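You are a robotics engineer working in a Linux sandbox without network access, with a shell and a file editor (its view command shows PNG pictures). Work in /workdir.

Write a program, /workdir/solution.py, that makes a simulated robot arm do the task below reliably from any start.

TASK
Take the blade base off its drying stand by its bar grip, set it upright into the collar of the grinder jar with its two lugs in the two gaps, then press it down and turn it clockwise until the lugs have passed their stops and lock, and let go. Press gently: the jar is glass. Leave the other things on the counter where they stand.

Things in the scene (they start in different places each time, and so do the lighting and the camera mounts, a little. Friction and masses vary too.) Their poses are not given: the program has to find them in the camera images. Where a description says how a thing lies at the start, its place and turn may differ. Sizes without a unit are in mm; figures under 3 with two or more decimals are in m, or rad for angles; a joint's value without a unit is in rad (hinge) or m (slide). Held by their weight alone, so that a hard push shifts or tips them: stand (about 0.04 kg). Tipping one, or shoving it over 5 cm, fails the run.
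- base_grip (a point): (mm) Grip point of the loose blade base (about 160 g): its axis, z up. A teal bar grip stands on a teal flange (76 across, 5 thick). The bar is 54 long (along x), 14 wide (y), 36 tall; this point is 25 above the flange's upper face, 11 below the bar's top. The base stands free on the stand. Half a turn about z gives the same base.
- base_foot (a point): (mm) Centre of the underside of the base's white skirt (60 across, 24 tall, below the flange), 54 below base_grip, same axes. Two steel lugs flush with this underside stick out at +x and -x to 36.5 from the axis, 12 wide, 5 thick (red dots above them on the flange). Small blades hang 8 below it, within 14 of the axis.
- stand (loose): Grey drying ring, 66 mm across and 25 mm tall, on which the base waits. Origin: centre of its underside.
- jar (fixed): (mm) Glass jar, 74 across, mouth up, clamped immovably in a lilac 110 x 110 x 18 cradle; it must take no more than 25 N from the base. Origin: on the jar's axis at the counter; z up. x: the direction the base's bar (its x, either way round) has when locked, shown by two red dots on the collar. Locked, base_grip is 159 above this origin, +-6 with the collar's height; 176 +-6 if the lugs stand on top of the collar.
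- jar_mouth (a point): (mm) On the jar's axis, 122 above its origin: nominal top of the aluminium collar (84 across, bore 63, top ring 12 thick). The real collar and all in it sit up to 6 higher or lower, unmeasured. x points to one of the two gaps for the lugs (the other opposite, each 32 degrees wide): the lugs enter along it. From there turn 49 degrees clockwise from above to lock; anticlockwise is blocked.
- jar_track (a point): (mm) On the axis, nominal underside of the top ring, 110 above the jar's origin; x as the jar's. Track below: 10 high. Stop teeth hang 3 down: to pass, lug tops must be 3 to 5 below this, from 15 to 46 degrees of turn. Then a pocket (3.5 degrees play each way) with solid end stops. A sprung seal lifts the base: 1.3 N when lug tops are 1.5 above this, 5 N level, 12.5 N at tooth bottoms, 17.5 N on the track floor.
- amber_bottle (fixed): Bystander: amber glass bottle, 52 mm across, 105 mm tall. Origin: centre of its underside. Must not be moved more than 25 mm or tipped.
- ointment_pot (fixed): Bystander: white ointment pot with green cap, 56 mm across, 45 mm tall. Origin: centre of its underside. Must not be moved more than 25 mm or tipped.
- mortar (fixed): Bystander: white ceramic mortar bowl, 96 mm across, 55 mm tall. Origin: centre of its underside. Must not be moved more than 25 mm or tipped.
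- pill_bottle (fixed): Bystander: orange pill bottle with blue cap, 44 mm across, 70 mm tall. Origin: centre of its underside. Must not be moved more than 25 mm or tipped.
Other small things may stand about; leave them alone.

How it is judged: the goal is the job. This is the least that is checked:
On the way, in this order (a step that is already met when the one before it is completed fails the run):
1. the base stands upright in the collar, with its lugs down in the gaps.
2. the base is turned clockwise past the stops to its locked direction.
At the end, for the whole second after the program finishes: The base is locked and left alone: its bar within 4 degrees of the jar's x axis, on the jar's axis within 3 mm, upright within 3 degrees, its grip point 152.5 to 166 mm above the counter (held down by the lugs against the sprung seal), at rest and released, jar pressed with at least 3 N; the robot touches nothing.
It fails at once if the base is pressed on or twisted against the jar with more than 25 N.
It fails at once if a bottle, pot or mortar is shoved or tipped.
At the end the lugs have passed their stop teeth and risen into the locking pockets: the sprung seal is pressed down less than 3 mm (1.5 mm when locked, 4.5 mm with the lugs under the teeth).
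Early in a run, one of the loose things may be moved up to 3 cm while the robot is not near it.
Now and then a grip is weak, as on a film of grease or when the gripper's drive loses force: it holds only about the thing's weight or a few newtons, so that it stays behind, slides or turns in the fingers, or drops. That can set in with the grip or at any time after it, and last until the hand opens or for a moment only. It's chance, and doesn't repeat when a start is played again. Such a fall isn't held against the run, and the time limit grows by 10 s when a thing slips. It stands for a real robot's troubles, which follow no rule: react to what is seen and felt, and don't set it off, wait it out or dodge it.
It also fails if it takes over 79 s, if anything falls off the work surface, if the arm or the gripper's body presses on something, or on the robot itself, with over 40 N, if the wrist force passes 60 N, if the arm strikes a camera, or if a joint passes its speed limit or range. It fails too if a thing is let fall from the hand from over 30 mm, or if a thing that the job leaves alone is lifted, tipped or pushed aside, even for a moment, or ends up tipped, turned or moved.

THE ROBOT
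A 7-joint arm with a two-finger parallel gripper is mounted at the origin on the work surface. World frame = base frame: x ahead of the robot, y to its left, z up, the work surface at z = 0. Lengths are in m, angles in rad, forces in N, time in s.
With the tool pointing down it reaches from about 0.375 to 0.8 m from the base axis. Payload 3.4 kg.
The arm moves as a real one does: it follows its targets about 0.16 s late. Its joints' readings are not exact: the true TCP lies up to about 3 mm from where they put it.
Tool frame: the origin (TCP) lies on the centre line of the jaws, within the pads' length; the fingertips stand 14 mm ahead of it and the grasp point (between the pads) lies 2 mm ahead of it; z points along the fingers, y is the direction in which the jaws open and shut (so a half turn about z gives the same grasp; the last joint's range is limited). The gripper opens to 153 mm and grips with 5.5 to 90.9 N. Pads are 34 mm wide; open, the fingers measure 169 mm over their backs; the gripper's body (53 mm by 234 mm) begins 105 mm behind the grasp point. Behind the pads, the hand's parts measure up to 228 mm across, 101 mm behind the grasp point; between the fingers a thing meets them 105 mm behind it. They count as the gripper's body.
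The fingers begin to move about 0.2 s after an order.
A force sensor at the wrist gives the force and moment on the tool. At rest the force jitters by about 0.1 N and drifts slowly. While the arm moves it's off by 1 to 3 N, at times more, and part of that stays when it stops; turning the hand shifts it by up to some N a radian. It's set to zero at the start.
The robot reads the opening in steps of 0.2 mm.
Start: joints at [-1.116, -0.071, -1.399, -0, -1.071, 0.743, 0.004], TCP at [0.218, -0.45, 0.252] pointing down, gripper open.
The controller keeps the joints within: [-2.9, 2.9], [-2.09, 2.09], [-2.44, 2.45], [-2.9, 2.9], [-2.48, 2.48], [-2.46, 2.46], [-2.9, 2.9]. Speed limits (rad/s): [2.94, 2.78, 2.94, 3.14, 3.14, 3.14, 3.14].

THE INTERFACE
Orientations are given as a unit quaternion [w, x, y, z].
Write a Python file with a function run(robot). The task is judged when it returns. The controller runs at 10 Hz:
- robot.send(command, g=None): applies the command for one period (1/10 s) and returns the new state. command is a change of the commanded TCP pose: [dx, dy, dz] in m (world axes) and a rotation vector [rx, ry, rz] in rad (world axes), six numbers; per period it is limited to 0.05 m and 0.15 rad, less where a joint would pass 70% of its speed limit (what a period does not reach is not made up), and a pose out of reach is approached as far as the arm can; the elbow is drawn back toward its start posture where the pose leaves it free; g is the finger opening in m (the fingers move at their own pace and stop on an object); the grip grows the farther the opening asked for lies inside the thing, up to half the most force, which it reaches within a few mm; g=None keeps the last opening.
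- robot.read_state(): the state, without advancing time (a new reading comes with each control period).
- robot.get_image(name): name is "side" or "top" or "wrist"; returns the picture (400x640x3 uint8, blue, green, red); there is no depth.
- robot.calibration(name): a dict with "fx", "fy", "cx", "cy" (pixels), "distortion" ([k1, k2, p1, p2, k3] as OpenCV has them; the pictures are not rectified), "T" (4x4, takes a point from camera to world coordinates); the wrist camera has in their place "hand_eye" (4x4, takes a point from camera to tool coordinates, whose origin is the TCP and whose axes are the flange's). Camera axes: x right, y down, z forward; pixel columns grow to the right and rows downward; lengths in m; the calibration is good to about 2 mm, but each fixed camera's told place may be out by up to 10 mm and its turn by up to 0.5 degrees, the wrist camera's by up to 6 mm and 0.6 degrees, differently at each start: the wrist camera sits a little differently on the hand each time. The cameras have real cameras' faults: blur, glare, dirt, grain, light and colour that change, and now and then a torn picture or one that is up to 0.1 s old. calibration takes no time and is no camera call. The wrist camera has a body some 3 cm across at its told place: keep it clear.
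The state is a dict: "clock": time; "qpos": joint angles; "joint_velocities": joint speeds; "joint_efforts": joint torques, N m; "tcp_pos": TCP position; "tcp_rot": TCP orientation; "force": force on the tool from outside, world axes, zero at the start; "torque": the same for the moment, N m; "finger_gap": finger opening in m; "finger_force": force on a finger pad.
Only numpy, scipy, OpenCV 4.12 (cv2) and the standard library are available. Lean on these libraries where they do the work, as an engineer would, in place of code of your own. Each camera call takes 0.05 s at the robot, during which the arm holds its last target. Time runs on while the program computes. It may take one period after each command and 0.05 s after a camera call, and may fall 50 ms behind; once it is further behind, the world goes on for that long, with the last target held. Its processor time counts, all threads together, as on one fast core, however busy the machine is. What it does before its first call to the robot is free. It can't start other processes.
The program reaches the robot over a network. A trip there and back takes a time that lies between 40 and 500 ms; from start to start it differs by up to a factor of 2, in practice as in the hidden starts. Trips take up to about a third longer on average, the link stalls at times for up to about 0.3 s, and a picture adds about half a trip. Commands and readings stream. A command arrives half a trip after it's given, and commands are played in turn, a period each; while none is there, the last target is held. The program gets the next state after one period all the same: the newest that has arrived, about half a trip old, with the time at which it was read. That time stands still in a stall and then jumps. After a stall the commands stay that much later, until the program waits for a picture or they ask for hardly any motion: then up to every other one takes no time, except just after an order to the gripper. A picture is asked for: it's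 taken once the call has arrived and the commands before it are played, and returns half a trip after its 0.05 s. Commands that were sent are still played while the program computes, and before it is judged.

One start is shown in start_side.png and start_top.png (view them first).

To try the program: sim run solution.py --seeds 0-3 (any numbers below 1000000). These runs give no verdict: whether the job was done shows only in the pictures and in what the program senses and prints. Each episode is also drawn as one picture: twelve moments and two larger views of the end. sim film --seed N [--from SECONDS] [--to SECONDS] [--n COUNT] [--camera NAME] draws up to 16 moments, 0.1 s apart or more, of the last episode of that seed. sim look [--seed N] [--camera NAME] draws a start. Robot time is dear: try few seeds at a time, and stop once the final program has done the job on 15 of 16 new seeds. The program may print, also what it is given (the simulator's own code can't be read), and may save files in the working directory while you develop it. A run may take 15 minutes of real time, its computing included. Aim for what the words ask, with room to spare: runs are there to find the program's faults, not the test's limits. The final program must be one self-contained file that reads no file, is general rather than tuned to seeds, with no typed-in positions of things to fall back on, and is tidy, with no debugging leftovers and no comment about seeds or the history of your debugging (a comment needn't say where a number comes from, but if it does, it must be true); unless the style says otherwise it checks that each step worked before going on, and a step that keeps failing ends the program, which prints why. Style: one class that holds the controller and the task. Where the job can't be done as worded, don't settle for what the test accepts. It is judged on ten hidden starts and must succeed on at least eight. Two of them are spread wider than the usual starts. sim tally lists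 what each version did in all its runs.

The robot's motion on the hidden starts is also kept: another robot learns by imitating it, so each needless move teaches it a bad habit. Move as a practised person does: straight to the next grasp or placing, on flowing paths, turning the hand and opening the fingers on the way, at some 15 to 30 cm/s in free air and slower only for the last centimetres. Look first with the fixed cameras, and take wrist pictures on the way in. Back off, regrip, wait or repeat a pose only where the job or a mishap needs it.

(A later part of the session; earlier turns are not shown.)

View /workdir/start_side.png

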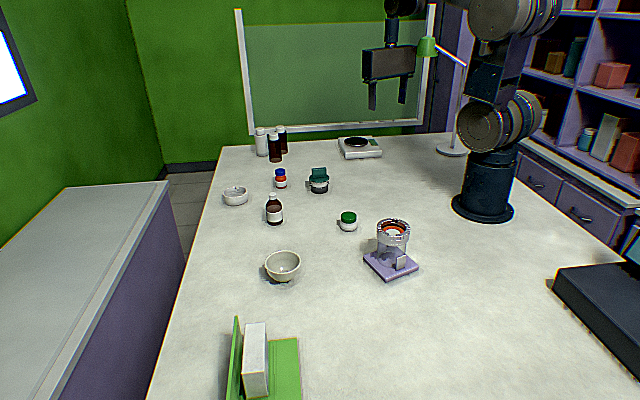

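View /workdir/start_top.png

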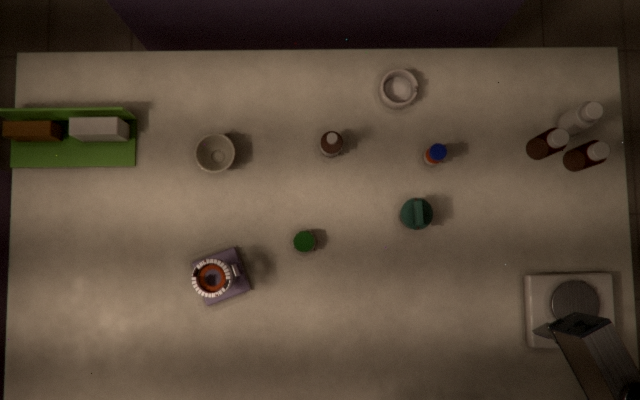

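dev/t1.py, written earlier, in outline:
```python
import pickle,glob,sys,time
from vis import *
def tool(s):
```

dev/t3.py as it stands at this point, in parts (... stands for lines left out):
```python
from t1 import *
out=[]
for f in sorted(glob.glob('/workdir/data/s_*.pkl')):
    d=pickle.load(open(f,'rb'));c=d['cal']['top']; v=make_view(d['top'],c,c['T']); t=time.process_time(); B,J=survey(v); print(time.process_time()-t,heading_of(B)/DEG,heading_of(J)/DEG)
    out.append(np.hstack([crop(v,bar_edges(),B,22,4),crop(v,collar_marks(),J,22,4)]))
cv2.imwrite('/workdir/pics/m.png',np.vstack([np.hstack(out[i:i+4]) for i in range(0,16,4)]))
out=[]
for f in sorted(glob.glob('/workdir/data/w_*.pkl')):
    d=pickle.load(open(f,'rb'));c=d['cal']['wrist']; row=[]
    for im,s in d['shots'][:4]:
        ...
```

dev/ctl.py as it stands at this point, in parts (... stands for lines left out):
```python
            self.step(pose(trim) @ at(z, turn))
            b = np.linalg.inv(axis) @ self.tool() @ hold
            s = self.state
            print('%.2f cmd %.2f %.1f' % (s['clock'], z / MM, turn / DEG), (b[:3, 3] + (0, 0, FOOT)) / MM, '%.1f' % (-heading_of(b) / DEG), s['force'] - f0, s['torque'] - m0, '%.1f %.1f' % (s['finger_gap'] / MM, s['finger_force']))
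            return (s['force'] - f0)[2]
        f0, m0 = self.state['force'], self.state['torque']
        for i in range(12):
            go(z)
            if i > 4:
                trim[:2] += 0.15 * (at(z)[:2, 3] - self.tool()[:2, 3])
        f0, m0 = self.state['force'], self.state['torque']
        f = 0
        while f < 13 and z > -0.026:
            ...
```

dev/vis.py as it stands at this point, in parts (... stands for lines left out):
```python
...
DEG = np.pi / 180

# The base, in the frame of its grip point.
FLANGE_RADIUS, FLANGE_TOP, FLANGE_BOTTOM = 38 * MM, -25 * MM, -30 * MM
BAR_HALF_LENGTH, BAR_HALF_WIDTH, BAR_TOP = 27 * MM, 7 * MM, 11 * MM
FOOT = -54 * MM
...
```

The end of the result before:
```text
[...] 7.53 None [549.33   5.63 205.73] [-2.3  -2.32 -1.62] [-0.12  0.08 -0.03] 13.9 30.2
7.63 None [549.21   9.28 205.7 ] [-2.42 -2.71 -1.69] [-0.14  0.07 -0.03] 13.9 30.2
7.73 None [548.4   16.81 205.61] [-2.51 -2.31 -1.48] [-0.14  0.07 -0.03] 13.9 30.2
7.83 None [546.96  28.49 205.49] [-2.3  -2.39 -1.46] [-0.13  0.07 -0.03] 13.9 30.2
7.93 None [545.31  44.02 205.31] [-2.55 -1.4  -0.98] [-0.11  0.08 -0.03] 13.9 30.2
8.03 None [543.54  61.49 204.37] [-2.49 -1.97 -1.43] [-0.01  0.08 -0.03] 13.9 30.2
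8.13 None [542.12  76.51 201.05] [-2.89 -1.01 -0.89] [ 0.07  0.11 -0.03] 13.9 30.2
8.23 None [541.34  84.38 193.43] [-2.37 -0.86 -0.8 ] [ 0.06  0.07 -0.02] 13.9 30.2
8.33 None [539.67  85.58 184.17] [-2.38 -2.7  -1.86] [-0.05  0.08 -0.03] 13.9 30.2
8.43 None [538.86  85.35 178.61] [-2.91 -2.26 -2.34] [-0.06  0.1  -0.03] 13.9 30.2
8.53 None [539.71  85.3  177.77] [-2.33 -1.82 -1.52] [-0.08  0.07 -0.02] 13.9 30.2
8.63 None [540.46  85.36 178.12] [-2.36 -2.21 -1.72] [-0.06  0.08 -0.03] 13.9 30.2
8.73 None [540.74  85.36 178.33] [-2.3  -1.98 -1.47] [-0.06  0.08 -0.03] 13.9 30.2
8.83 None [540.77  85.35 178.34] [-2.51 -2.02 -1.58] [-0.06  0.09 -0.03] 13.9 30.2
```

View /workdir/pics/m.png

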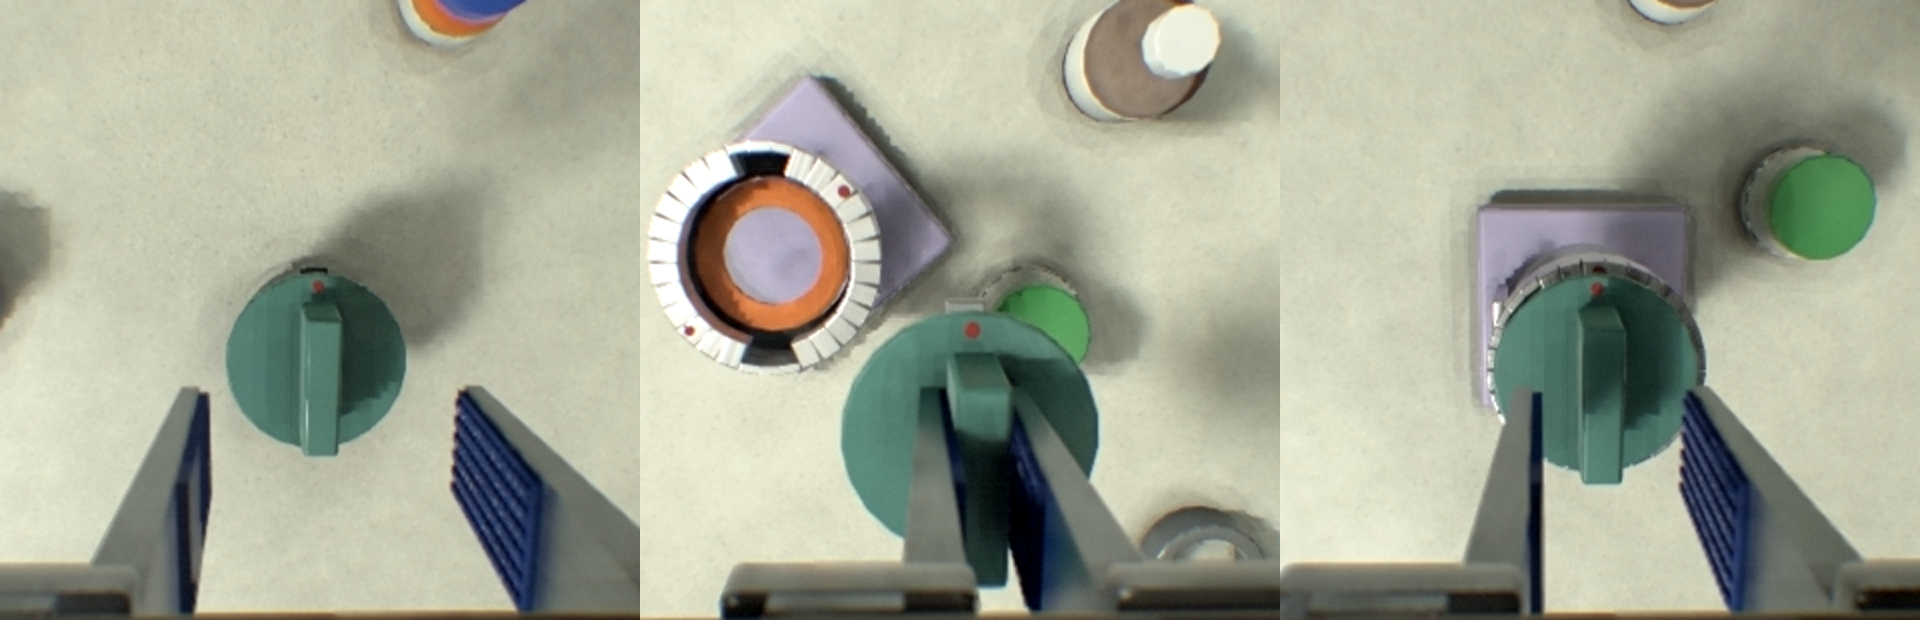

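```bash
cd /workdir/dev; cat > t4.py <<'E'
from t1 import *
import vis
S={}
for f in glob.glob('/workdir/data/s_*.pkl'):
    d=pickle.load(open(f,'rb')); S[round(d['cal']['top']['T'][0,3],6)]=d
for R in (38,37.8,37.6):
  vis.FLANGE_RADIUS=R*MM; print(R)
  for f in sorted(glob.glob('/workdir/data/w_*.pkl')):
    d=pickle.load(open(f,'rb'));c=d['cal']['wrist']; s0=S[round(d['cal']['top']['T'][0,3],6)]
    F,a=locate_pads(make_view(s0['wrist'],c,c['hand_eye']),.153); H=np.linalg.inv(F)@c['hand_eye']; r=[]
    for im,s in d['shots'][:4]:
        v=make_view(im,c,tool(s)@H); B,a=locate_base(v,pose((*d['b'][:2],.079)),60); r.append(B[:3,3]/MM)
    print(np.array(r).T.round(1).tolist())
E
python3 t4.py
python3 - <<'E'
s=open('ctl.py').read()
a=s.index("        f0, m0 = self.state['force'], self.state['torque']\n        f = 0"); b=s.index("        f0, m0 = self.state['force'], self.state['torque']\n        f = 0")
s=s[:a]+'''        t0=trim.copy()
        for off,yaw in (((3,0),0),((0,3),0),((-2,-2),0),((0,0),9)):
            trim=t0+axis[:3,:3]@(off[0]*MM,off[1]*MM,0); z=2*MM; print('OFF',off,yaw)
            for i in range(6): go(z,yaw*DEG)
            f0, m0 = self.state['force'], self.state['torque']; f=0
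            while f<5 and z>-0.008:
                z-=0.3*MM; f=go(z,yaw*DEG)
            for i in range(4): go(z,yaw*DEG)
            for i in range(4): go(2*MM,yaw*DEG)
        trim=t0; z=2*MM
        for i in range(6): go(z)
'''+s[a:]
s=s.replace("s['force'] - f0, s['torque'] - m0","(s['force'] - f0)@axis[:3,:3], (s['torque'] - m0)@axis[:3,:3]")
open('x2.py','w').write(open('vis.py').read().replace("FLANGE_BOTTOM = 38 *","FLANGE_BOTTOM = 37.7 *")+s+open('wrap.py').read())
E
cd ..; sim run dev/x2.py --seeds 1-1
```

```text
38
[[457.7, 457.3, 457.1, 458.7], [-40.0, -41.3, -41.3, -42.0], [70.7, 71.9, 72.6, 72.2]]
[[524.5, 523.2, 523.2, 523.9], [-204.1, -205.6, -205.8, -205.2], [74.0, 72.9, 73.9, 74.1]]
[[568.2, 567.6, 567.5, 567.8], [-209.3, -210.5, -210.5, -210.3], [74.1, 74.0, 74.7, 74.8]]
[[634.7, 634.3, 634.2, 634.4], [189.4, 188.6, 188.4, 188.6], [72.7, 73.2, 73.7, 73.5]]
37.8
[[458.0, 457.8, 457.6, 459.1], [-40.3, -41.2, -41.2, -41.8], [72.5, 73.3, 73.8, 74.1]]
[[524.9, 523.7, 523.7, 524.3], [-204.4, -205.5, -205.6, -204.9], [75.9, 74.6, 75.4, 76.1]]
[[568.4, 568.0, 568.0, 568.2], [-209.6, -210.4, -210.4, -210.1], [75.9, 75.5, 76.2, 76.7]]
[[634.9, 634.7, 634.6, 634.8], [189.2, 188.7, 188.6, 188.9], [74.6, 74.9, 75.2, 75.5]]
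37.6
[[458.3, 458.3, 458.1, 459.6], [-40.7, -41.1, -41.1, -41.5], [74.4, 74.9, 75.5, 76.1]]
[[525.2, 524.2, 524.1, 524.7], [-204.7, -205.4, -205.5, -204.7], [77.7, 76.4, 76.7, 78.1]]
[[568.7, 568.4, 568.4, 568.6], [-209.9, -210.4, -210.4, -209.9], [77.7, 77.2, 78.0, 78.5]]
[[635.1, 635.2, 635.0, 635.1], [188.9, 188.9, 188.7, 189.1], [76.6, 76.6, 76.5, 77.2]]
seed 1: ran (39.78 s, 0.07 s of it while the program computed)
  peaks (forces smoothed over 0.04 s; joint_speed as a share of its limit): {'wrist_N': 18.53, 'joint_speed': 0.33}
  printed:
    base [635.23 188.76  76.18] 2.6780816004768693 0.5694444444444444
    mouth [531.26 -89.72 119.77] 75.582349903275 0.7979274611398963
    hold [ 1.66 -0.21 -6.82] 0.5102040816326531
    10.28 cmd 6.00 0.0 [ 0.69 -0.84  9.17] 1.6 [ 0.48  0.44 -0.5 ] [-0.01  0.01  0.  ] 13.9 45.4
    10.38 cmd 6.00 0.0 [ 0.65 -0.46  7.5 ] 0.6 [ 0.3   0.17 -0.4 ] [-0.01  0.   -0.01] 13.9 45.4
    10.48 cmd 6.00 0.0 [0.6  0.12 7.27] 0.2 [ 0.2   0.21 -0.06] [ 0.01  0.   -0.01] 13.9 45.4
    10.58 cmd 6.00 0.0 [0.58 0.35 7.21] 0.1 [ 0.17  0.08 -0.24] [-0.    0.01 -0.  ] 13.9 45.4
    10.68 cmd 6.00 0.0 [0.57 0.44 7.14] 0.0 [ 0.28 -0.03 -0.19] [-0.    0.02 -0.01] 13.9 45.4
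    10.78 cmd 6.00 0.0 [0.57 0.45 7.03] 0.0 [-0.    0.02 -0.31] [ 0.    0.01 -0.02] 13.9 45.4
    10.88 cmd 6.00 0.0 [0.58 0.38 6.86] 0.0 [ 0.23  0.2  -0.19] [ 0.    0.01 -0.  ] 13.9 45.4
    10.98 cmd 6.00 0.0 [0.58 0.31 6.74] 0.0 [ 0.23  0.09 -0.19] [-0.    0.01 -0.01] 13.9 45.4
    11.08 cmd 6.00 0.0 [0.49 0.24 6.63] 0.0 [ 0.17 -0.08 -0.03] [ 0.01  0.01 -0.  ] 13.9 45.4
    11.18 cmd 6.00 0.0 [0.33 0.14 6.53] -0.0 [ 0.2   0.09 -0.28] [ 0.01  0.01 -0.01] 13.9 45.4
    11.28 cmd 6.00 0.0 [0.18 0.06 6.44] -0.0 [ 0.29  0.15 -0.21] [-0.  0. -0.] 13.9 45.4
    11.38 cmd 6.00 0.0 [0.07 0.   6.38] -0.0 [ 0.26  0.2  -0.2 ] [ 0.01  0.   -0.01] 13.9 45.4
    OFF (3, 0) 0
    11.48 cmd 2.00 0.0 [ 0.   -0.02  6.34] -0.0 [ 0.33  0.12 -0.22] [ 0.    0.02 -0.01] 13.9 45.4
    11.58 cmd 2.00 0.0 [-0.02  0.1   6.06] -0.0 [-0.03  0.    0.1 ] [-0.01  0.04 -0.  ] 13.9 45.4
    11.68 cmd 2.00 0.0 [1.07 0.21 4.14] -0.1 [ 0.67  0.06 -0.44] [ 0.02  0.   -0.  ] 13.9 45.4
    11.78 cmd 2.00 0.0 [ 2.32 -0.66  2.37] -0.0 [ 0.36 -0.06 -0.78] [-0.03 -0.02 -0.01] 13.9 45.4
    11.88 cmd 2.00 0.0 [ 2.71 -0.52  2.14] -0.0 [ 0.32 -0.02 -0.28] [ 0.02  0.   -0.  ] 13.9 45.4
    11.98 cmd 2.00 0.0 [ 2.76 -0.4   2.15] -0.0 [ 0.37  0.12 -0.37] [ 0.  0. -0.] 13.9 45.4
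    12.08 cmd 1.70 0.0 [ 2.78 -0.34  2.2 ] -0.0 [ 0.04 -0.01 -0.06] [-0.    0.01 -0.  ] 13.9 45.4
    12.18 cmd 1.40 0.0 [ 2.8  -0.21  2.33] -0.0 [-0.02 -0.1   0.05] [-0.01  0.01 -0.01] 13.9 45.4
    12.28 cmd 1.10 0.0 [ 2.82 -0.01  2.38] -0.0 [-0.07 -0.08  0.08] [-0.01  0.01 -0.  ] 13.9 45.4
    12.38 cmd 0.80 0.0 [2.82 0.2  2.4 ] -0.0 [ 0.02 -0.09  0.05] [-0.01  0.01 -0.  ] 13.9 45.4
    12.48 cmd 0.50 0.0 [2.82 0.42 2.38] -0.0 [-0.01 -0.23  0.33] [ 0.   -0.   -0.01] 13.9 45.4
    12.58 cmd 0.20 0.0 [2.83 0.38 2.08] 0.0 [-0.22 -0.12  0.2 ] [ 0.01  0.01 -0.01] 13.9 45.4
    12.68 cmd -0.10 0.0 [2.85 0.18 1.6 ] 0.0 [-0.13 -0.22  0.37] [-0.01  0.   -0.  ] 13.9 45.4
    12.78 cmd -0.40 0.0 [2.86 0.08 1.2 ] 0.0 [-0.13 -0.35  0.29] [-0.    0.01 -0.01] 13.9 45.4
    12.88 cmd -0.70 0.0 [2.85 0.07 0.92] 0.0 [-0.12 -0.11  0.23] [-0.01  0.   -0.  ] 13.9 45.4
    12.98 cmd -1.00 0.0 [2.85 0.1  0.68] 0.0 [-0.07 -0.05  0.17] [-0.01  0.   -0.  ] 13.9 45.4
    13.08 cmd -1.30 0.0 [2.85 0.1  0.42] 0.0 [-0.19 -0.24  0.25] [-0.01  0.01 -0.01] 13.9 45.4
    13.18 cmd -1.60 0.0 [2.86 0.08 0.02] 0.0 [-0.17 -0.18  0.26] [-0.    0.01 -0.01] 13.9 45.4
    13.28 cmd -1.90 0.0 [ 2.86  0.03 -0.42] 0.0 [-0.29 -0.08  0.23] [-0.    0.01 -0.01] 13.9 45.4
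    13.38 cmd -2.20 0.0 [ 2.85  0.04 -0.76] 0.0 [-0.66 -0.13  0.25] [-0.01  0.14 -0.02] 13.9 45.4
    13.48 cmd -2.50 0.0 [ 2.84  0.03 -1.09] 0.0 [-1.17 -0.24  0.51] [-0.03  0.32 -0.01] 13.9 45.4
    13.58 cmd -2.80 0.0 [ 2.84  0.02 -1.42] -0.0 [-1.62 -0.41  0.65] [-0.04  0.43 -0.02] 13.9 45.4
    13.68 cmd -3.10 0.0 [ 2.83  0.01 -1.73] -0.0 [-2.03 -0.13  0.6 ] [-0.04  0.51 -0.  ] 13.9 45.4
    13.78 cmd -3.40 0.0 [ 2.83  0.01 -2.03] 0.0 [-2.25 -0.31  0.66] [-0.06  0.58 -0.01] 13.9 45.4
    13.88 cmd -3.70 0.0 [ 2.83  0.01 -2.33] -0.0 [-2.41 -0.23  0.7 ] [-0.07  0.62 -0.  ] 13.9 45.4
    13.98 cmd -4.00 0.0 [ 2.82  0.01 -2.63] -0.0 [-2.71 -0.36  0.84] [-0.06  0.67 -0.01] 13.9 45.4
    14.08 cmd -4.30 0.0 [ 2.82  0.   -2.94] -0.0 [-2.85 -0.29  0.85] [-0.07  0.71 -0.01] 13.9 45.4
    14.18 cmd -4.60 0.0 [ 2.82  0.   -3.24] 0.0 [-2.86 -0.07  1.03] [-0.06  0.74 -0.02] 13.9 45.4
    14.28 cmd -4.90 0.0 [ 2.82 -0.   -3.54] -0.0 [-3.06 -0.41  0.95] [-0.07  0.77 -0.01] 13.9 45.4
    14.38 cmd -5.20 0.0 [ 2.82 -0.   -3.84] -0.0 [-2.97 -0.49  0.92] [-0.08  0.79 -0.  ] 13.9 45.4
    14.48 cmd -5.50 0.0 [ 2.81 -0.   -4.15] -0.0 [-3.22 -0.61  0.75] [-0.07  0.82 -0.02] 13.9 45.4
    14.58 cmd -5.80 0.0 [ 2.81 -0.   -4.45] -0.0 [-3.27 -0.61  0.83] [-0.08  0.84 -0.01] 13.9 45.4
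    14.68 cmd -6.10 0.0 [ 2.81 -0.01 -4.75] -0.0 [-3.33 -0.44  0.94] [-0.08  0.86 -0.01] 13.9 45.4
    14.78 cmd -6.40 0.0 [ 2.81 -0.01 -5.05] -0.0 [-3.29 -0.35  1.04] [-0.07  0.87  0.  ] 13.9 45.4
    14.88 cmd -6.70 0.0 [ 2.81 -0.01 -5.35] -0.0 [-3.5  -0.36  1.03] [-0.07  0.9  -0.01] 13.9 45.4
    14.98 cmd -7.00 0.0 [ 2.81 -0.01 -5.65] -0.0 [-3.56 -0.42  1.06] [-0.08  0.9  -0.01] 13.9 45.4
    15.08 cmd -7.30 0.0 [ 2.81 -0.01 -5.95] -0.0 [-3.39 -0.39  1.06] [-0.08  0.92 -0.01] 13.9 45.4
    15.18 cmd -7.60 0.0 [ 2.81 -0.01 -6.25] -0.0 [-3.44 -0.45  0.96] [-0.08  0.94 -0.  ] 13.9 45.4
    15.28 cmd -7.90 0.0 [ 2.81 -0.01 -6.55] -0.0 [-3.54 -0.5   0.87] [-0.08  0.95 -0.01] 13.9 45.4
    15.38 cmd -8.20 0.0 [ 2.81 -0.02 -6.85] -0.0 [-3.53 -0.27  1.09] [-0.09  0.96 -0.  ] 13.9 45.4
    15.48 cmd -8.20 0.0 [ 2.81 -0.02 -7.15] -0.0 [-3.68 -0.4   1.12] [-0.1  1.  -0. ] 13.9 45.4
    15.58 cmd -8.20 0.0 [ 2.81 -0.02 -7.43] -0.0 [-3.71 -0.47  1.02] [-0.07  1.06 -0.01] 13.9 45.4
    15.68 cmd -8.20 0.0 [ 2.82 -0.02 -7.55] -0.0 [-4.23 -0.49  1.14] [-0.09  1.13 -0.01] 13.9 45.4
    15.78 cmd -8.20 0.0 [ 2.82 -0.02 -7.55] -0.0 [-4.16 -0.58  1.03] [-0.1   1.15 -0.02] 13.9 45.4
    15.88 cmd 2.00 0.0 [ 2.82 -0.02 -7.55] -0.0 [-4.51 -0.57  1.18] [-0.12  1.22 -0.02] 13.9 45.4
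    15.98 cmd 2.00 0.0 [ 2.84 -0.05 -7.25] -0.0 [-4.35  0.34 -1.82] [ 0.14  1.26 -0.01] 13.9 45.4
    16.08 cmd 2.00 0.0 [ 2.87 -0.04 -2.93] -0.0 [-3.71  0.32 -1.41] [ 0.14  1.19 -0.01] 13.9 45.4
    16.18 cmd 2.00 0.0 [3.62 0.88 2.07] 0.0 [-0.   -0.46  0.72] [ 0.01 -0.03 -0.02] 13.9 45.4
    OFF (0, 3) 0
    16.28 cmd 2.00 0.0 [3.91 1.17 3.39] 0.0 [-0.19 -0.11  0.04] [-0.01  0.02 -0.  ] 13.9 45.4
    16.38 cmd 2.00 0.0 [3.89 0.57 3.15] 0.0 [ 0.25 -0.12  0.07] [-0.02 -0.03  0.  ] 13.9 45.4
    16.48 cmd 2.00 0.0 [2.42 1.11 2.58] 0.1 [ 0.13 -0.43 -0.16] [-0.01  0.   -0.01] 13.9 45.4
    16.58 cmd 2.00 0.0 [0.86 2.58 2.48] 0.0 [-0.21  0.   -0.04] [ 0.03  0.02 -0.01] 13.9 45.4
    16.68 cmd 2.00 0.0 [0.36 2.87 2.54] 0.0 [-0.13 -0.19  0.19] [ 0.    0.01 -0.01] 13.9 45.4
    16.78 cmd 2.00 0.0 [0.23 2.88 2.55] 0.0 [-0.02 -0.34  0.09] [-0.01  0.01 -0.01] 13.9 45.4
    16.88 cmd 1.70 0.0 [0.14 2.93 2.56] 0.0 [0.06 0.16 0.01] [ 0.   -0.01 -0.  ] 13.9 45.4
    16.98 cmd 1.40 0.0 [0.07 2.97 2.57] 0.0 [0.05 0.09 0.12] [ 0.   -0.02  0.01] 13.9 45.4
    17.08 cmd 1.10 0.0 [0.01 3.03 2.58] 0.0 [0.07 0.07 0.02] [ 0.01 -0.01  0.02] 13.9 45.4
    17.18 cmd 0.80 0.0 [-0.03  3.03  2.5 ] 0.0 [-0.09  0.03  0.1 ] [ 0.   -0.01  0.01] 13.9 45.4
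    17.28 cmd 0.50 0.0 [-0.02  2.79  2.14] 0.0 [-0.03  0.18  0.07] [-0.02 -0.01  0.  ] 13.9 45.4
    17.38 cmd 0.20 0.0 [-0.04  2.79  1.72] 0.0 [-0.13  0.15 -0.23] [-0.   -0.01  0.01] 13.9 45.4
    17.48 cmd -0.10 0.0 [-0.05  2.86  1.41] 0.0 [-0.12  0.22 -0.03] [ 0.01 -0.01  0.01] 13.9 45.4
    17.58 cmd -0.40 0.0 [-0.06  2.95  1.17] 0.0 [-0.09  0.3  -0.01] [ 0. -0.  0.] 13.9 45.4
    17.68 cmd -0.70 0.0 [-0.06  3.    0.88] 0.0 [-0.04  0.01 -0.03] [ 0.   -0.01  0.01] 13.9 45.4
    17.78 cmd -1.00 0.0 [-0.06  3.    0.49] 0.0 [-0.26  0.22  0.01] [-0.   -0.    0.01] 13.9 45.4
    17.88 cmd -1.30 0.0 [-0.06  2.98  0.1 ] 0.0 [-0.2   0.31  0.22] [-0.   -0.01  0.  ] 13.9 45.4
    17.98 cmd -1.60 0.0 [-0.06  2.97 -0.24] 0.0 [-0.14  0.12 -0.03] [ 0.   -0.01  0.01] 13.9 45.4
    18.08 cmd -1.90 0.0 [-0.06  2.98 -0.55] 0.0 [-0.09  0.26  0.35] [-0.   -0.01  0.01] 13.9 45.4
    18.18 cmd -2.20 0.0 [-0.06  2.98 -0.59] 0.0 [ 0.11 -1.1   4.97] [-0.23 -0.04  0.02] 13.9 45.4
    18.28 cmd -2.50 0.0 [-0.07  3.11 -0.63] 0.0 [ 0.16 -1.62  8.53] [-0.34 -0.04  0.01] 13.9 45.5
    18.38 cmd -2.50 0.0 [-0.07  3.12 -0.67] 0.0 [ 0.18 -2.63 11.69] [-0.51 -0.06  0.01] 13.9 45.5
    18.48 cmd -2.50 0.0 [-0.07  3.12 -0.69] 0.0 [ 0.44 -3.13 13.75] [-0.62 -0.06  0.01] 13.9 45.5
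    18.58 cmd -2.50 0.0 [-0.07  3.12 -0.69] 0.0 [ 0.45 -3.16 13.97] [-0.65 -0.07  0.02] 13.9 45.5
    18.68 cmd -2.50 0.0 [-0.07  3.12 -0.69] 0.0 [ 0.38 -3.22 13.96] [-0.65 -0.07  0.02] 13.9 45.5
    18.78 cmd 2.00 0.0 [-0.07  3.12 -0.69] 0.0 [ 0.47 -3.33 13.92] [-0.66 -0.06  0.01] 13.9 45.5
    18.88 cmd 2.00 0.0 [-0.07  3.17 -0.66] 0.0 [ 0.32 -1.98 10.16] [-0.41 -0.04  0.01] 13.9 45.5
    18.98 cmd 2.00 0.0 [-0.11  3.53  0.12] 0.0 [-0.05  0.23 -0.2 ] [ 0.01 -0.01  0.01] 13.9 45.4
    19.08 cmd 2.00 0.0 [-0.09  3.3   1.27] 0.0 [0.11 0.25 0.04] [ 0.   -0.01  0.01] 13.9 45.4
    OFF (-2, -2) 0
    19.18 cmd 2.00 0.0 [-0.09  3.28  1.87] 0.0 [0.18 0.12 0.05] [ 0.01 -0.    0.  ] 13.9 45.4
    19.28 cmd 2.00 0.0 [-0.25  2.66  2.32] 0.0 [ 0.13  1.09 -0.27] [ 0.08 -0.03  0.  ] 13.9 45.4
    19.38 cmd 2.00 0.0 [-1.29 -0.11  2.86] 0.0 [-0.11  0.36  0.07] [-0.02  0.01  0.01] 13.9 45.4
    19.48 cmd 2.00 0.0 [-2.09 -2.13  2.85] -0.0 [ 0.16 -0.04 -0.12] [-0.04  0.01  0.01] 13.9 45.4
    19.58 cmd 2.00 0.0 [-2.23 -2.28  2.79] -0.0 [ 0.15  0.34 -0.07] [-0.   -0.01  0.01] 13.9 45.4
    19.68 cmd 2.00 0.0 [-2.24 -2.21  2.79] -0.0 [ 0.11  0.16 -0.11] [-0.   -0.    0.01] 13.9 45.4
    19.78 cmd 1.70 0.0 [-2.24 -2.19  2.75] -0.0 [0.07 0.08 0.15] [ 0.01 -0.02  0.  ] 13.9 45.4
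    19.88 cmd 1.40 0.0 [-2.25 -2.1   2.69] -0.0 [-0.06  0.17  0.1 ] [ 0.01 -0.01 -0.01] 13.9 45.4
    19.98 cmd 1.10 0.0 [-2.26 -2.02  2.54] -0.0 [-0.08 -0.02  0.11] [ 0.01 -0.01  0.01] 13.9 45.4
    20.08 cmd 0.80 0.0 [-2.26 -1.9   2.43] -0.0 [-0.01 -0.02  0.06] [ 0.   -0.01  0.01] 13.9 45.4
    20.18 cmd 0.50 0.0 [-2.28 -1.8   2.32] -0.0 [0.   0.1  0.09] [ 0.01 -0.01 -0.  ] 13.9 45.4
    20.28 cmd 0.20 0.0 [-2.26 -1.94  1.92] -0.0 [-0.09 -0.05  0.07] [ 0.01 -0.    0.01] 13.9 45.4
    20.38 cmd -0.10 0.0 [-2.24 -2.21  1.37] -0.0 [-0.18  0.29  0.13] [ 0.01  0.   -0.01] 13.9 45.4
    20.48 cmd -0.40 0.0 [-2.23 -2.25  0.94] -0.0 [-0.14  0.13 -0.12] [-0.   -0.01  0.  ] 13.9 45.4
    20.58 cmd -0.70 0.0 [-2.24 -2.15  0.64] -0.0 [0.02 0.04 0.13] [ 0.01 -0.    0.  ] 13.9 45.4
    20.68 cmd -1.00 0.0 [-2.24 -2.09  0.36] -0.0 [-0.03  0.15  0.31] [0. 0. 0.] 13.9 45.4
    20.78 cmd -1.30 0.0 [-2.25 -2.06  0.06] -0.0 [0.06 0.14 0.24] [-0.  0. -0.] 13.9 45.4
    20.88 cmd -1.60 0.0 [-2.19 -2.04 -0.25] -0.0 [0.12 0.04 0.17] [ 0.   -0.01 -0.  ] 13.9 45.4
    20.98 cmd -1.90 0.0 [-2.14 -2.03 -0.56] -0.0 [-0.06  0.06  0.43] [ 0.   -0.01  0.  ] 13.9 45.4
    21.08 cmd -2.20 0.0 [-2.12 -2.   -0.61] 0.0 [-0.18 -0.64  4.57] [-0.26  0.09  0.01] 13.9 45.5
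    21.18 cmd -2.50 0.0 [-2.12 -1.96 -0.66] 0.0 [ 0.49 -1.15  8.44] [-0.47  0.01  0.03] 13.9 45.5
    21.28 cmd -2.50 0.0 [-2.12 -1.94 -0.69] 0.0 [ 0.78 -1.53 11.48] [-0.65 -0.04  0.03] 13.9 45.5
    21.38 cmd -2.50 0.0 [-2.1  -1.91 -0.72] 0.0 [ 0.63 -1.93 13.45] [-0.8   0.06  0.04] 13.9 45.5
    21.48 cmd -2.50 0.0 [-2.1  -1.91 -0.73] 0.0 [ 0.36 -2.14 13.72] [-0.85  0.1   0.05] 13.9 45.5
    21.58 cmd -2.50 0.0 [-2.09 -1.91 -0.73] 0.0 [ 0.43 -2.09 13.83] [-0.85  0.08  0.04] 13.9 45.5
    21.68 cmd 2.00 0.0 [-2.1  -1.91 -0.73] 0.0 [ 0.4  -2.13 14.01] [-0.85  0.09  0.05] 13.9 45.5
    21.78 cmd 2.00 0.0 [-2.1 -1.9 -0.7] 0.0 [ 0.12 -2.79 10.83] [-0.92  0.13  0.05] 13.9 45.5
    21.88 cmd 2.00 0.0 [-2.14 -1.47  0.11] 0.0 [-0.11  0.2   0.05] [ 0.03  0.   -0.  ] 13.9 45.4
    21.98 cmd 2.00 0.0 [-2.12 -1.72  1.26] 0.0 [-0.03 -0.15  0.14] [0. 0. 0.] 13.9 45.4
    OFF (0, 0) 9
    22.08 cmd 2.00 9.0 [-2.11 -1.74  1.87] 0.0 [-0.23  0.13  0.09] [ 0.   -0.01 -0.  ] 13.9 45.4
    22.18 cmd 2.00 9.0 [-1.93 -1.87  2.19] 1.5 [-0.65 -0.05 -0.03] [-0.    0.03  0.01] 13.9 45.4
    22.28 cmd 2.00 9.0 [-0.91 -1.29  2.68] 5.6 [-0.12  0.32  0.55] [-0.   -0.02 -0.01] 13.9 45.4
    22.38 cmd 2.00 9.0 [-0.24 -0.39  2.88] 7.6 [0.01 0.34 0.22] [ 0.03 -0.02 -0.01] 13.9 45.4
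    22.48 cmd 2.00 9.0 [-0.11 -0.25  2.79] 8.3 [-0.17  0.33  0.12] [ 0.01 -0.02 -0.  ] 13.9 45.4
    22.58 cmd 2.00 9.0 [-0.12 -0.2   2.73] 8.5 [-0.28  0.27  0.27] [ 0.   -0.01  0.  ] 13.9 45.4
    22.68 cmd 1.70 9.0 [-0.12 -0.17  2.67] 8.6 [ 0.06 -0.03  0.01] [ 0.    0.   -0.01] 13.9 45.4
    22.78 cmd 1.40 9.0 [-0.12 -0.14  2.6 ] 8.6 [ 0.01 -0.12  0.02] [ 0.01  0.01 -0.01] 13.9 45.4
    22.88 cmd 1.10 9.0 [-0.13 -0.09  2.52] 8.6 [-0.09 -0.09 -0.07] [ 0.    0.   -0.01] 13.9 45.4
    22.98 cmd 0.80 9.0 [-0.13 -0.02  2.44] 8.6 [-0.01 -0.03 -0.01] [-0.01  0.01 -0.01] 13.9 45.4
    23.08 cmd 0.50 9.0 [-0.13  0.    2.34] 8.6 [-0.19 -0.01 -0.04] [ 0.01  0.01 -0.01] 13.9 45.4
    23.18 cmd 0.20 9.0 [-0.14  0.03  1.94] 8.6 [ 0.   -0.01 -0.02] [ 0.    0.01 -0.01] 13.9 45.4
    23.28 cmd -0.10 9.0 [-0.13 -0.06  1.41] 8.6 [-0.12 -0.21  0.04] [-0.01  0.   -0.  ] 13.9 45.4
    23.38 cmd -0.40 9.0 [-0.12 -0.1   0.98] 8.6 [-0.03  0.    0.03] [-0.    0.01 -0.01] 13.9 45.4
    23.48 cmd -0.70 9.0 [-0.07 -0.06  0.66] 8.6 [ 0.07 -0.01  0.01] [ 0.  0. -0.] 13.9 45.4
    23.58 cmd -1.00 9.0 [-0.07 -0.02  0.38] 8.6 [-0.06 -0.2  -0.09] [0.01 0.01 0.01] 13.9 45.4
    23.68 cmd -1.30 9.0 [-0.07 -0.01  0.07] 8.6 [-0.1  -0.07 -0.16] [0.01 0.   0.  ] 13.9 45.4
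    23.78 cmd -1.60 9.0 [-0.07 -0.01 -0.24] 8.6 [-0.05  0.08 -0.07] [ 0.    0.01 -0.01] 13.9 45.4
    23.88 cmd -1.90 9.0 [-0.07 -0.01 -0.55] 8.6 [-0.03  0.02  0.07] [-0.01  0.   -0.01] 13.9 45.4
    23.98 cmd -2.20 9.0 [-0.07  0.02 -0.64] 8.6 [ 0.01 -0.66  3.9 ] [-0.18 -0.01 -0.01] 13.9 45.4
    24.08 cmd -2.50 9.0 [-0.07  0.04 -0.7 ] 8.6 [ 0.17 -1.3   6.97] [-0.38 -0.03 -0.  ] 13.9 45.4
    24.18 cmd -2.50 9.0 [-0.07  0.07 -0.78] 8.6 [ 0.05 -2.04 10.4 ] [-0.56  0.01 -0.01] 13.9 45.5
    24.28 cmd -2.50 9.0 [-0.07  0.08 -0.82] 8.6 [ 0.1  -2.41 12.05] [-0.67  0.01  0.  ] 13.9 45.5
    24.38 cmd -2.50 9.0 [-0.07  0.09 -0.83] 8.6 [ 0.07 -2.52 12.14] [-0.7 -0.  -0. ] 13.9 45.5
    24.48 cmd -2.50 9.0 [-0.07  0.09 -0.83] 8.6 [ 0.05 -2.49 12.36] [-0.71 -0.   -0.  ] 13.9 45.5
    24.58 cmd 2.00 9.0 [-0.07  0.09 -0.83] 8.6 [ 0.05 -2.47 12.35] [-0.72  0.   -0.01] 13.9 45.5
    24.68 cmd 2.00 9.0 [-0.08  0.13 -0.8 ] 8.6 [ 0.09 -1.92  9.11] [-0.5  -0.01 -0.01] 13.9 45.5
    24.78 cmd 2.00 9.0 [-0.11  0.53  0.09] 8.6 [-0.19  0.18 -0.42] [ 0.01  0.   -0.  ] 13.9 45.4
    24.88 cmd 2.00 9.0 [-0.09  0.31  1.28] 8.6 [0.19 0.06 0.01] [-0.    0.   -0.01] 13.9 45.4
    24.98 cmd 2.00 0.0 [-0.09  0.28  1.88] 8.6 [ 0.07  0.13 -0.24] [ 0.01  0.01 -0.01] 13.9 45.4
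    25.08 cmd 2.00 0.0 [-0.07  0.11  2.09] 7.1 [-0.21  0.26  0.17] [-0.    0.01 -0.03] 13.9 45.4
    25.18 cmd 2.00 0.0 [-0.07  0.2   2.31] 3.0 [-0.05  0.04 -0.15] [0. 0. 0.] 13.9 45.4
    25.28 cmd 2.00 0.0 [-0.07  0.24  2.41] 1.0 [ 0.    0.03 -0.12] [ 0.01  0.   -0.01] 13.9 45.4
    25.38 cmd 2.00 0.0 [-0.06  0.15  2.46] 0.3 [ 0.04 -0.28 -0.27] [0.   0.01 0.  ] 13.9 45.4
    25.48 cmd 2.00 0.0 [-0.06  0.09  2.53] 0.1 [ 0.19 -0.17 -0.28] [ 0.    0.01 -0.  ] 13.9 45.4
    25.58 cmd 1.60 0.0 [-0.06  0.07  2.6 ] 0.0 [-0.19 -0.05  0.03] [-0.   -0.01  0.  ] 13.9 45.4
    25.68 cmd 1.20 0.0 [-0.06  0.06  2.63] 0.0 [-0.06 -0.01  0.11] [ 0.01 -0.    0.  ] 13.9 45.4
    25.78 cmd 0.80 0.0 [-0.06  0.06  2.63] 0.0 [-0.15  0.03  0.22] [-0.01 -0.01 -0.  ] 13.9 45.4
    25.88 cmd 0.40 0.0 [-0.04 -0.14  2.38] 0.0 [-0.19  0.07  0.02] [-0.  0. -0.] 13.9 45.4
    25.98 cmd 0.00 0.0 [-0.01 -0.42  1.88] 0.0 [-0.16 -0.01  0.08] [ 0.01 -0.   -0.  ] 13.9 45.4
    26.08 cmd -0.40 0.0 [-0.01 -0.47  1.38] 0.0 [-0.05  0.19  0.12] [-0.01  0.01  0.  ] 13.9 45.4
    26.18 cmd -0.80 0.0 [-0.02 -0.41  1.02] 0.0 [-0.1  -0.01  0.  ] [-0.   -0.01 -0.01] 13.9 45.4
    26.28 cmd -1.20 0.0 [-0.03 -0.18  0.74] -0.0 [-0.07  0.06  0.07] [-0. -0.  0.] 13.9 45.4
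    26.38 cmd -1.60 0.0 [-0.05 -0.07  0.34] -0.0 [-0.08 -0.09  0.15] [-0.01 -0.01  0.  ] 13.9 45.4
    26.48 cmd -2.00 0.0 [-0.05 -0.05 -0.21] -0.0 [-0.11  0.03  0.11] [-0.   -0.   -0.01] 13.9 45.4
    26.58 cmd -2.40 0.0 [-0.05 -0.06 -0.74] -0.0 [-0.1   0.04  0.05] [-0.   -0.01 -0.  ] 13.9 45.4
    26.68 cmd -2.80 0.0 [-0.05 -0.05 -1.2 ] -0.0 [-0.08 -0.01  0.28] [-0.01 -0.    0.01] 13.9 45.4
    26.78 cmd -3.20 0.0 [-0.05 -0.03 -1.61] -0.0 [-0.09 -0.03  0.23] [-0. -0.  0.] 13.9 45.4
    26.88 cmd -4.20 0.0 [-0.05 -0.02 -2.01] 0.0 [-0.03 -0.03  0.21] [ 0.   -0.01  0.  ] 13.9 45.4
    26.98 cmd -5.20 0.0 [-0.06  0.02 -2.45] -0.0 [-0.11 -0.07  0.31] [ 0.01  0.   -0.  ] 13.9 45.4
    27.08 cmd -6.20 0.0 [-0.06  0.08 -3.2 ] 0.0 [0.03 0.04 0.23] [ 0. -0. -0.] 13.9 45.4
    27.18 cmd -7.20 0.0 [-0.05  0.   -4.24] 0.0 [ 0.06 -0.13  0.16] [-0.   -0.    0.01] 13.9 45.4
    27.28 cmd -8.20 0.0 [-0.03 -0.07 -5.32] 0.0 [ 0.05 -0.15  0.1 ] [-0.    0.01 -0.01] 13.9 45.4
    27.38 cmd -9.20 0.0 [ 0.   -0.06 -6.31] 0.0 [-0.23 -0.04  0.27] [-0.01  0.   -0.  ] 13.9 45.4
    27.48 cmd -10.20 0.0 [-0.   -0.02 -7.27] 0.0 [-0.04 -0.05  0.18] [-0.   -0.01  0.  ] 13.9 45.4
    27.58 cmd -11.20 0.0 [-0.   -0.   -8.24] 0.0 [-0.15 -0.16  0.22] [ 0.   -0.01  0.  ] 13.9 45.4
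    27.68 cmd -12.20 0.0 [-0.   -0.   -9.24] 0.0 [ 0.05 -0.06  0.45] [-0.01 -0.   -0.  ] 13.9 45.4
    27.78 cmd -13.20 0.0 [ -0.    -0.01 -10.24] 0.0 [-0.13 -0.17  0.34] [ 0. -0. -0.] 13.9 45.4
    27.88 cmd -13.60 0.0 [ -0.    -0.01 -11.24] 0.0 [-0.17  0.08  0.22] [-0. -0. -0.] 13.9 45.4
    27.98 cmd -14.00 0.0 [  0.    -0.04 -12.2 ] 0.0 [-0.1   0.05  0.13] [ 0.   -0.   -0.01] 13.9 45.4
    28.08 cmd -14.40 0.0 [  0.01  -0.1  -12.86] 0.0 [-0.18  0.08  0.23] [-0.01 -0.01 -0.  ] 13.9 45.4
    28.18 cmd -14.80 0.0 [  0.    -0.01 -13.22] 0.0 [-0.12  0.07  0.21] [ 0.   -0.01 -0.01] 13.9 45.4
    28.28 cmd -15.20 0.0 [ -0.01   0.06 -13.54] 0.0 [-0.05  0.19  0.23] [0. 0. 0.] 13.9 45.4
    28.38 cmd -15.60 0.0 [ -0.01   0.05 -13.95] 0.0 [0.16 0.19 0.17] [ 0.01 -0.    0.  ] 13.9 45.4
    28.48 cmd -16.00 0.0 [ -0.     0.01 -14.39] 0.0 [0.02 0.1  0.3 ] [-0.01  0.    0.01] 13.9 45.4
    28.58 cmd -16.40 0.0 [ -0.    -0.   -14.82] 0.0 [0.05 0.17 0.19] [ 0.  0. -0.] 13.9 45.4
    28.68 cmd -16.80 0.0 [ -0.    -0.   -15.22] 0.0 [-0.19 -0.04  0.09] [-0.   -0.01  0.  ] 13.9 45.4
    28.78 cmd -17.20 0.0 [ -0.     0.   -15.62] 0.0 [-0.11  0.18  0.18] [-0.   -0.   -0.01] 13.9 45.4
    28.88 cmd -17.60 0.0 [ -0.    -0.   -16.02] 0.0 [0.01 0.06 0.24] [-0.01 -0.01 -0.  ] 13.9 45.4
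    28.98 cmd -18.00 0.0 [ -0.     0.   -16.31] 0.0 [-0.12 -0.31  1.88] [-0.1  -0.01 -0.  ] 13.9 45.4
    29.08 cmd -18.40 0.0 [ -0.     0.01 -16.61] 0.0 [-0.07 -0.47  2.7 ] [-0.16 -0.01  0.  ] 13.9 45.4
    29.18 cmd -18.80 0.0 [ -0.     0.01 -16.99] 0.0 [-0.27 -0.89  3.76] [-0.21 -0.02 -0.  ] 13.9 45.4
    29.28 cmd -19.20 0.0 [ -0.     0.01 -17.38] 0.0 [-0.2  -1.01  4.57] [-0.26 -0.02 -0.01] 13.9 45.4
    29.38 cmd -19.60 0.0 [ -0.     0.01 -17.76] 0.0 [-0.13 -1.29  5.66] [-0.34 -0.02 -0.  ] 13.9 45.4
    29.48 cmd -20.00 0.0 [ -0.     0.02 -18.15] 0.0 [-0.11 -1.54  6.57] [-0.39 -0.02 -0.  ] 13.9 45.4
    29.58 cmd -20.40 0.0 [ -0.     0.02 -18.54] 0.0 [-0.01 -1.58  7.59] [-0.44 -0.02  0.  ] 13.9 45.4
    29.68 cmd -20.80 0.0 [ -0.     0.02 -18.9 ] 0.0 [-0.17 -1.68  8.35] [-0.48 -0.02 -0.  ] 13.9 45.4
    29.78 cmd -21.20 0.0 [ -0.01   0.02 -19.2 ] 0.0 [-0.07 -2.07  9.21] [-0.54 -0.02  0.  ] 13.9 45.5
    29.88 cmd -21.60 0.0 [ -0.     0.03 -19.51] 0.0 [-0.16 -2.23  9.93] [-0.59 -0.03 -0.  ] 13.9 45.5
    29.98 cmd -22.00 0.0 [ -0.     0.03 -19.82] 0.0 [-0.04 -2.33 10.59] [-0.64 -0.03 -0.  ] 13.9 45.5
    30.08 cmd -22.40 0.0 [ -0.01   0.03 -20.13] 0.0 [-0.01 -2.68 11.56] [-0.69 -0.03 -0.  ] 13.9 45.5
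    30.18 cmd -22.80 0.0 [ -0.01   0.03 -20.44] 0.0 [-0.08 -2.99 12.14] [-0.74 -0.02 -0.01] 13.9 45.5
    30.28 cmd -23.20 0.0 [ -0.01   0.03 -20.75] 0.0 [-0.05 -2.96 13.03] [-0.79 -0.01 -0.  ] 13.9 45.5
    30.38 cmd -23.35 0.0 [ -0.     0.03 -21.07] 0.0 [-0.17 -3.16 13.91] [-0.85 -0.03 -0.01] 13.9 45.5
    30.48 cmd -23.44 0.0 [ -0.01   0.04 -21.36] 0.0 [-0.27 -3.19 14.44] [-0.87 -0.03 -0.01] 13.9 45.5
    30.58 cmd -23.51 0.0 [ -0.01   0.03 -21.54] 0.0 [-0.29 -3.27 15.09] [-0.9  -0.03 -0.01] 13.9 45.5
    30.68 cmd -23.53 0.0 [ -0.01   0.04 -21.62] 0.0 [-0.38 -3.38 15.07] [-0.92 -0.03 -0.01] 13.9 45.5
    30.78 cmd -23.56 0.0 [ -0.01   0.04 -21.67] 0.0 [-0.33 -3.52 15.25] [-0.93 -0.04 -0.  ] 13.9 45.5
    30.88 cmd -23.57 0.0 [ -0.01   0.04 -21.7 ] 0.0 [-0.25 -3.43 15.41] [-0.93 -0.04 -0.01] 13.9 45.5
    30.98 cmd -23.58 0.0 [ -0.     0.04 -21.72] 0.0 [-0.2  -3.42 15.34] [-0.94 -0.03 -0.  ] 13.9 45.5
    31.08 cmd -23.59 0.0 [ -0.01   0.04 -21.74] 0.0 [-0.33 -3.52 15.3 ] [-0.93 -0.02 -0.01] 13.9 45.5
    31.18 cmd -23.60 0.0 [ -0.01   0.04 -21.74] 0.0 [-0.28 -3.44 15.35] [-0.94 -0.04 -0.01] 13.9 45.5
    31.28 cmd -23.61 0.0 [ -0.01   0.04 -21.75] 0.0 [-0.12 -3.51 15.38] [-0.95 -0.03 -0.01] 13.9 45.5
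    31.38 cmd -23.62 0.0 [ -0.01   0.04 -21.76] 0.0 [-0.07 -3.42 15.38] [-0.94 -0.03 -0.02] 13.9 45.5
    31.48 cmd -23.62 0.0 [ -0.01   0.04 -21.77] 0.0 [-0.34 -3.6  15.49] [-0.95 -0.04 -0.01] 13.9 45.5
    31.58 cmd -23.62 0.0 [ -0.01   0.04 -21.77] 0.0 [-0.19 -3.54 15.44] [-0.95 -0.04 -0.01] 13.9 45.5
    31.68 cmd -23.62 0.2 [ -0.     0.04 -21.78] 0.0 [-0.23 -3.55 15.45] [-0.95 -0.02 -0.  ] 13.9 45.5
    31.78 cmd -23.62 0.7 [ -0.     0.04 -21.78] 0.0 [-0.35 -3.55 15.5 ] [-0.96 -0.03 -0.  ] 13.9 45.5
    31.88 cmd -23.62 1.5 [ -0.01   0.07 -21.78] 0.2 [-0.   -3.47 15.45] [-0.9  -0.06  0.05] 13.9 45.5
    31.98 cmd -23.62 2.5 [ -0.02   0.23 -21.76] 0.6 [-0.01 -2.94 15.33] [-0.8  -0.1   0.06] 13.9 45.5
    32.08 cmd -23.62 3.9 [ -0.04   0.43 -21.74] 1.3 [ 0.23 -2.44 15.02] [-0.67 -0.12  0.07] 13.9 45.5
    32.18 cmd -23.62 5.4 [ -0.05   0.64 -21.74] 2.3 [ 0.23 -1.92 15.35] [-0.55 -0.13  0.08] 13.9 45.5
    32.28 cmd -23.62 7.2 [ -0.07   0.84 -21.76] 3.5 [ 0.31 -1.28 15.45] [-0.42 -0.12  0.07] 13.9 45.5
    32.38 cmd -23.62 9.1 [ -0.06   0.88 -21.79] 5.0 [ 0.81 -1.16 15.34] [-0.4  -0.34  0.09] 13.9 45.5
    32.48 cmd -23.62 11.2 [ -0.07   0.87 -21.82] 6.6 [ 1.04 -1.37 15.47] [-0.37 -0.34  0.09] 13.9 45.5
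    32.58 cmd -23.62 13.5 [ -0.07   0.86 -21.86] 8.5 [ 1.11 -0.98 15.57] [-0.36 -0.34  0.09] 13.9 45.5
    32.68 cmd -23.62 15.8 [ -0.08   0.85 -21.91] 10.6 [ 1.16 -0.89 15.86] [-0.34 -0.35  0.09] 13.9 45.5
    32.78 cmd -23.62 18.2 [ -0.09   0.84 -21.95] 12.7 [ 0.96 -0.89 16.14] [-0.32 -0.35  0.1 ] 13.9 45.5
    32.88 cmd -23.62 20.7 [ -0.1    0.82 -22.  ] 15.0 [ 0.92 -0.58 16.4 ] [-0.29 -0.36  0.09] 13.9 45.5
    32.98 cmd -23.62 23.2 [ -0.11   0.8  -22.03] 17.4 [ 1.22 -0.78 16.51] [-0.32 -0.39  0.1 ] 13.9 45.5
    33.08 cmd -23.62 25.8 [ -0.13   0.78 -22.04] 19.9 [ 1.75 -0.79 16.21] [-0.34 -0.43  0.1 ] 13.9 45.5
    33.18 cmd -23.62 28.3 [ -0.15   0.76 -22.05] 22.4 [ 1.69 -0.62 16.53] [-0.38 -0.48  0.09] 13.9 45.5
    33.28 cmd -23.62 30.8 [ -0.17   0.72 -22.06] 24.9 [ 2.06 -0.32 16.41] [-0.41 -0.55  0.1 ] 13.9 45.5
    33.38 cmd -23.62 33.2 [ -0.17   0.7  -22.08] 27.4 [ 2.09 -1.01 15.98] [-0.41 -0.53  0.1 ] 13.9 45.5
    33.48 cmd -23.62 35.5 [ -0.17   0.7  -22.08] 29.9 [ 1.93 -1.04 16.17] [-0.43 -0.56  0.1 ] 13.9 45.5
    33.58 cmd -23.62 37.8 [ -0.17   0.69 -22.08] 32.3 [ 1.95 -1.22 16.32] [-0.45 -0.57  0.11] 13.9 45.5
    33.68 cmd -23.62 39.9 [ -0.17   0.68 -22.09] 34.7 [ 1.87 -0.74 16.48] [-0.46 -0.6   0.11] 13.9 45.5
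    33.78 cmd -23.62 41.8 [ -0.17   0.68 -22.1 ] 36.9 [ 2.26 -0.69 16.18] [-0.47 -0.62  0.11] 13.9 45.5
    33.88 cmd -23.62 43.6 [ -0.16   0.67 -22.1 ] 39.1 [ 2.68 -0.96 16.31] [-0.48 -0.65  0.11] 13.9 45.5
    33.98 cmd -23.62 45.1 [ -0.16   0.66 -22.11] 41.0 [ 2.74 -0.67 16.17] [-0.49 -0.67  0.1 ] 13.9 45.5
    34.08 cmd -23.62 46.5 [ -0.17   0.66 -22.11] 42.9 [ 2.63 -0.95 16.09] [-0.5  -0.7   0.11] 13.9 45.5
    34.18 cmd -23.62 47.5 [ -0.17   0.65 -22.12] 44.5 [ 2.84 -0.91 16.15] [-0.52 -0.71  0.11] 13.9 45.5
    34.28 cmd -23.62 48.3 [ -0.16   0.64 -22.12] 45.9 [ 2.87 -1.01 16.31] [-0.52 -0.7   0.1 ] 13.9 45.5
    34.38 cmd -23.62 48.8 [ -0.15   0.65 -22.12] 47.0 [ 2.95 -0.93 16.3 ] [-0.51 -0.68  0.11] 13.9 45.5
    34.48 cmd -23.62 49.0 [ -0.15   0.65 -22.12] 47.9 [ 2.87 -0.75 16.36] [-0.52 -0.7   0.12] 13.9 45.5
    34.58 cmd -23.62 49.0 [ -0.15   0.64 -22.12] 48.5 [ 2.91 -0.84 16.58] [-0.53 -0.72  0.11] 13.9 45.5
    34.68 cmd -23.62 49.0 [ -0.15   0.64 -22.12] 48.8 [ 2.9  -0.78 16.36] [-0.53 -0.72  0.11] 13.9 45.5
    34.78 cmd -23.62 49.0 [ -0.15   0.64 -22.12] 48.9 [ 2.94 -0.83 16.28] [-0.53 -0.72  0.11] 13.9 45.5
    34.88 cmd -23.62 49.0 [ -0.15   0.64 -22.12] 48.9 [ 2.65 -0.84 16.37] [-0.52 -0.67  0.11] 13.9 45.5
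    34.98 cmd -23.22 49.0 [ -0.15   0.64 -22.12] 48.9 [ 2.63 -0.76 16.21] [-0.52 -0.67  0.12] 13.9 45.5
    35.08 cmd -22.82 49.0 [ -0.15   0.65 -22.11] 48.9 [ 2.7  -0.88 15.72] [-0.56 -0.69  0.11] 13.9 45.5
    35.18 cmd -22.42 49.0 [ -0.15   0.66 -22.03] 48.9 [ 2.94 -1.5  15.18] [-0.71 -0.72  0.1 ] 13.9 45.5
    35.28 cmd -22.02 49.0 [ -0.15   0.67 -21.81] 48.9 [ 2.94 -1.55 14.57] [-0.75 -0.75  0.08] 13.9 45.4
    35.38 cmd -21.62 49.0 [ -0.15   0.68 -21.55] 48.9 [ 2.92 -1.72 13.85] [-0.77 -0.75  0.08] 13.9 45.4
    35.48 cmd -21.22 49.0 [ -0.15   0.69 -21.3 ] 48.9 [ 2.96 -1.6  13.37] [-0.74 -0.75  0.08] 13.9 45.5
    35.58 cmd -20.82 49.0 [ -0.15   0.69 -21.05] 48.9 [ 2.99 -1.51 12.62] [-0.69 -0.74  0.08] 13.9 45.5
    35.68 cmd -20.42 49.0 [ -0.15   0.69 -20.78] 48.9 [ 3.01 -1.31 12.12] [-0.64 -0.73  0.07] 13.9 45.4
    35.78 cmd -20.02 49.0 [ -0.15   0.69 -20.52] 48.9 [ 3.13 -1.04 11.51] [-0.59 -0.73  0.07] 13.9 45.4
    35.88 cmd -19.62 49.0 [ -0.15   0.69 -20.26] 48.9 [ 2.76 -0.83 10.72] [-0.54 -0.74  0.07] 13.9 45.4
    35.98 cmd -19.22 49.0 [ -0.15   0.69 -20.  ] 48.9 [ 2.81 -0.92 10.22] [-0.49 -0.72  0.07] 13.9 45.4
    36.08 cmd -18.82 49.0 [ -0.15   0.7  -19.73] 48.9 [ 2.92 -0.47  9.48] [-0.42 -0.71  0.07] 13.9 45.4
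    36.18 cmd -18.42 49.0 [ -0.15   0.69 -19.47] 48.9 [ 2.82 -0.45  9.02] [-0.37 -0.71  0.06] 13.9 45.4
    36.28 cmd -18.02 49.0 [ -0.15   0.7  -19.2 ] 49.0 [ 2.78 -0.25  8.05] [-0.32 -0.7   0.04] 13.9 45.4
    36.38 cmd -17.62 49.0 [ -0.15   0.7  -18.89] 49.0 [2.84 0.01 7.57] [-0.26 -0.69  0.04] 13.9 45.4
    36.48 cmd -17.22 49.0 [ -0.15   0.69 -18.56] 49.0 [2.73 0.29 6.56] [-0.18 -0.68  0.04] 13.9 45.4
    36.58 cmd -16.82 49.0 [ -0.15   0.66 -18.07] 49.0 [2.52 1.26 5.33] [ 0.06 -0.6   0.02] 13.9 45.4
    36.68 cmd -16.42 49.0 [ -0.16   0.59 -17.49] 49.0 [ 1.6   3.81 -7.12] [ 0.71 -0.37 -0.01] 13.9 45.5
    end [ 0.46 -1.48 36.96] -47.85026108075912 0.3125
    key 411610
seed 1 drawn, picture: /workdir/pics/film_26_1.png
1 run
```

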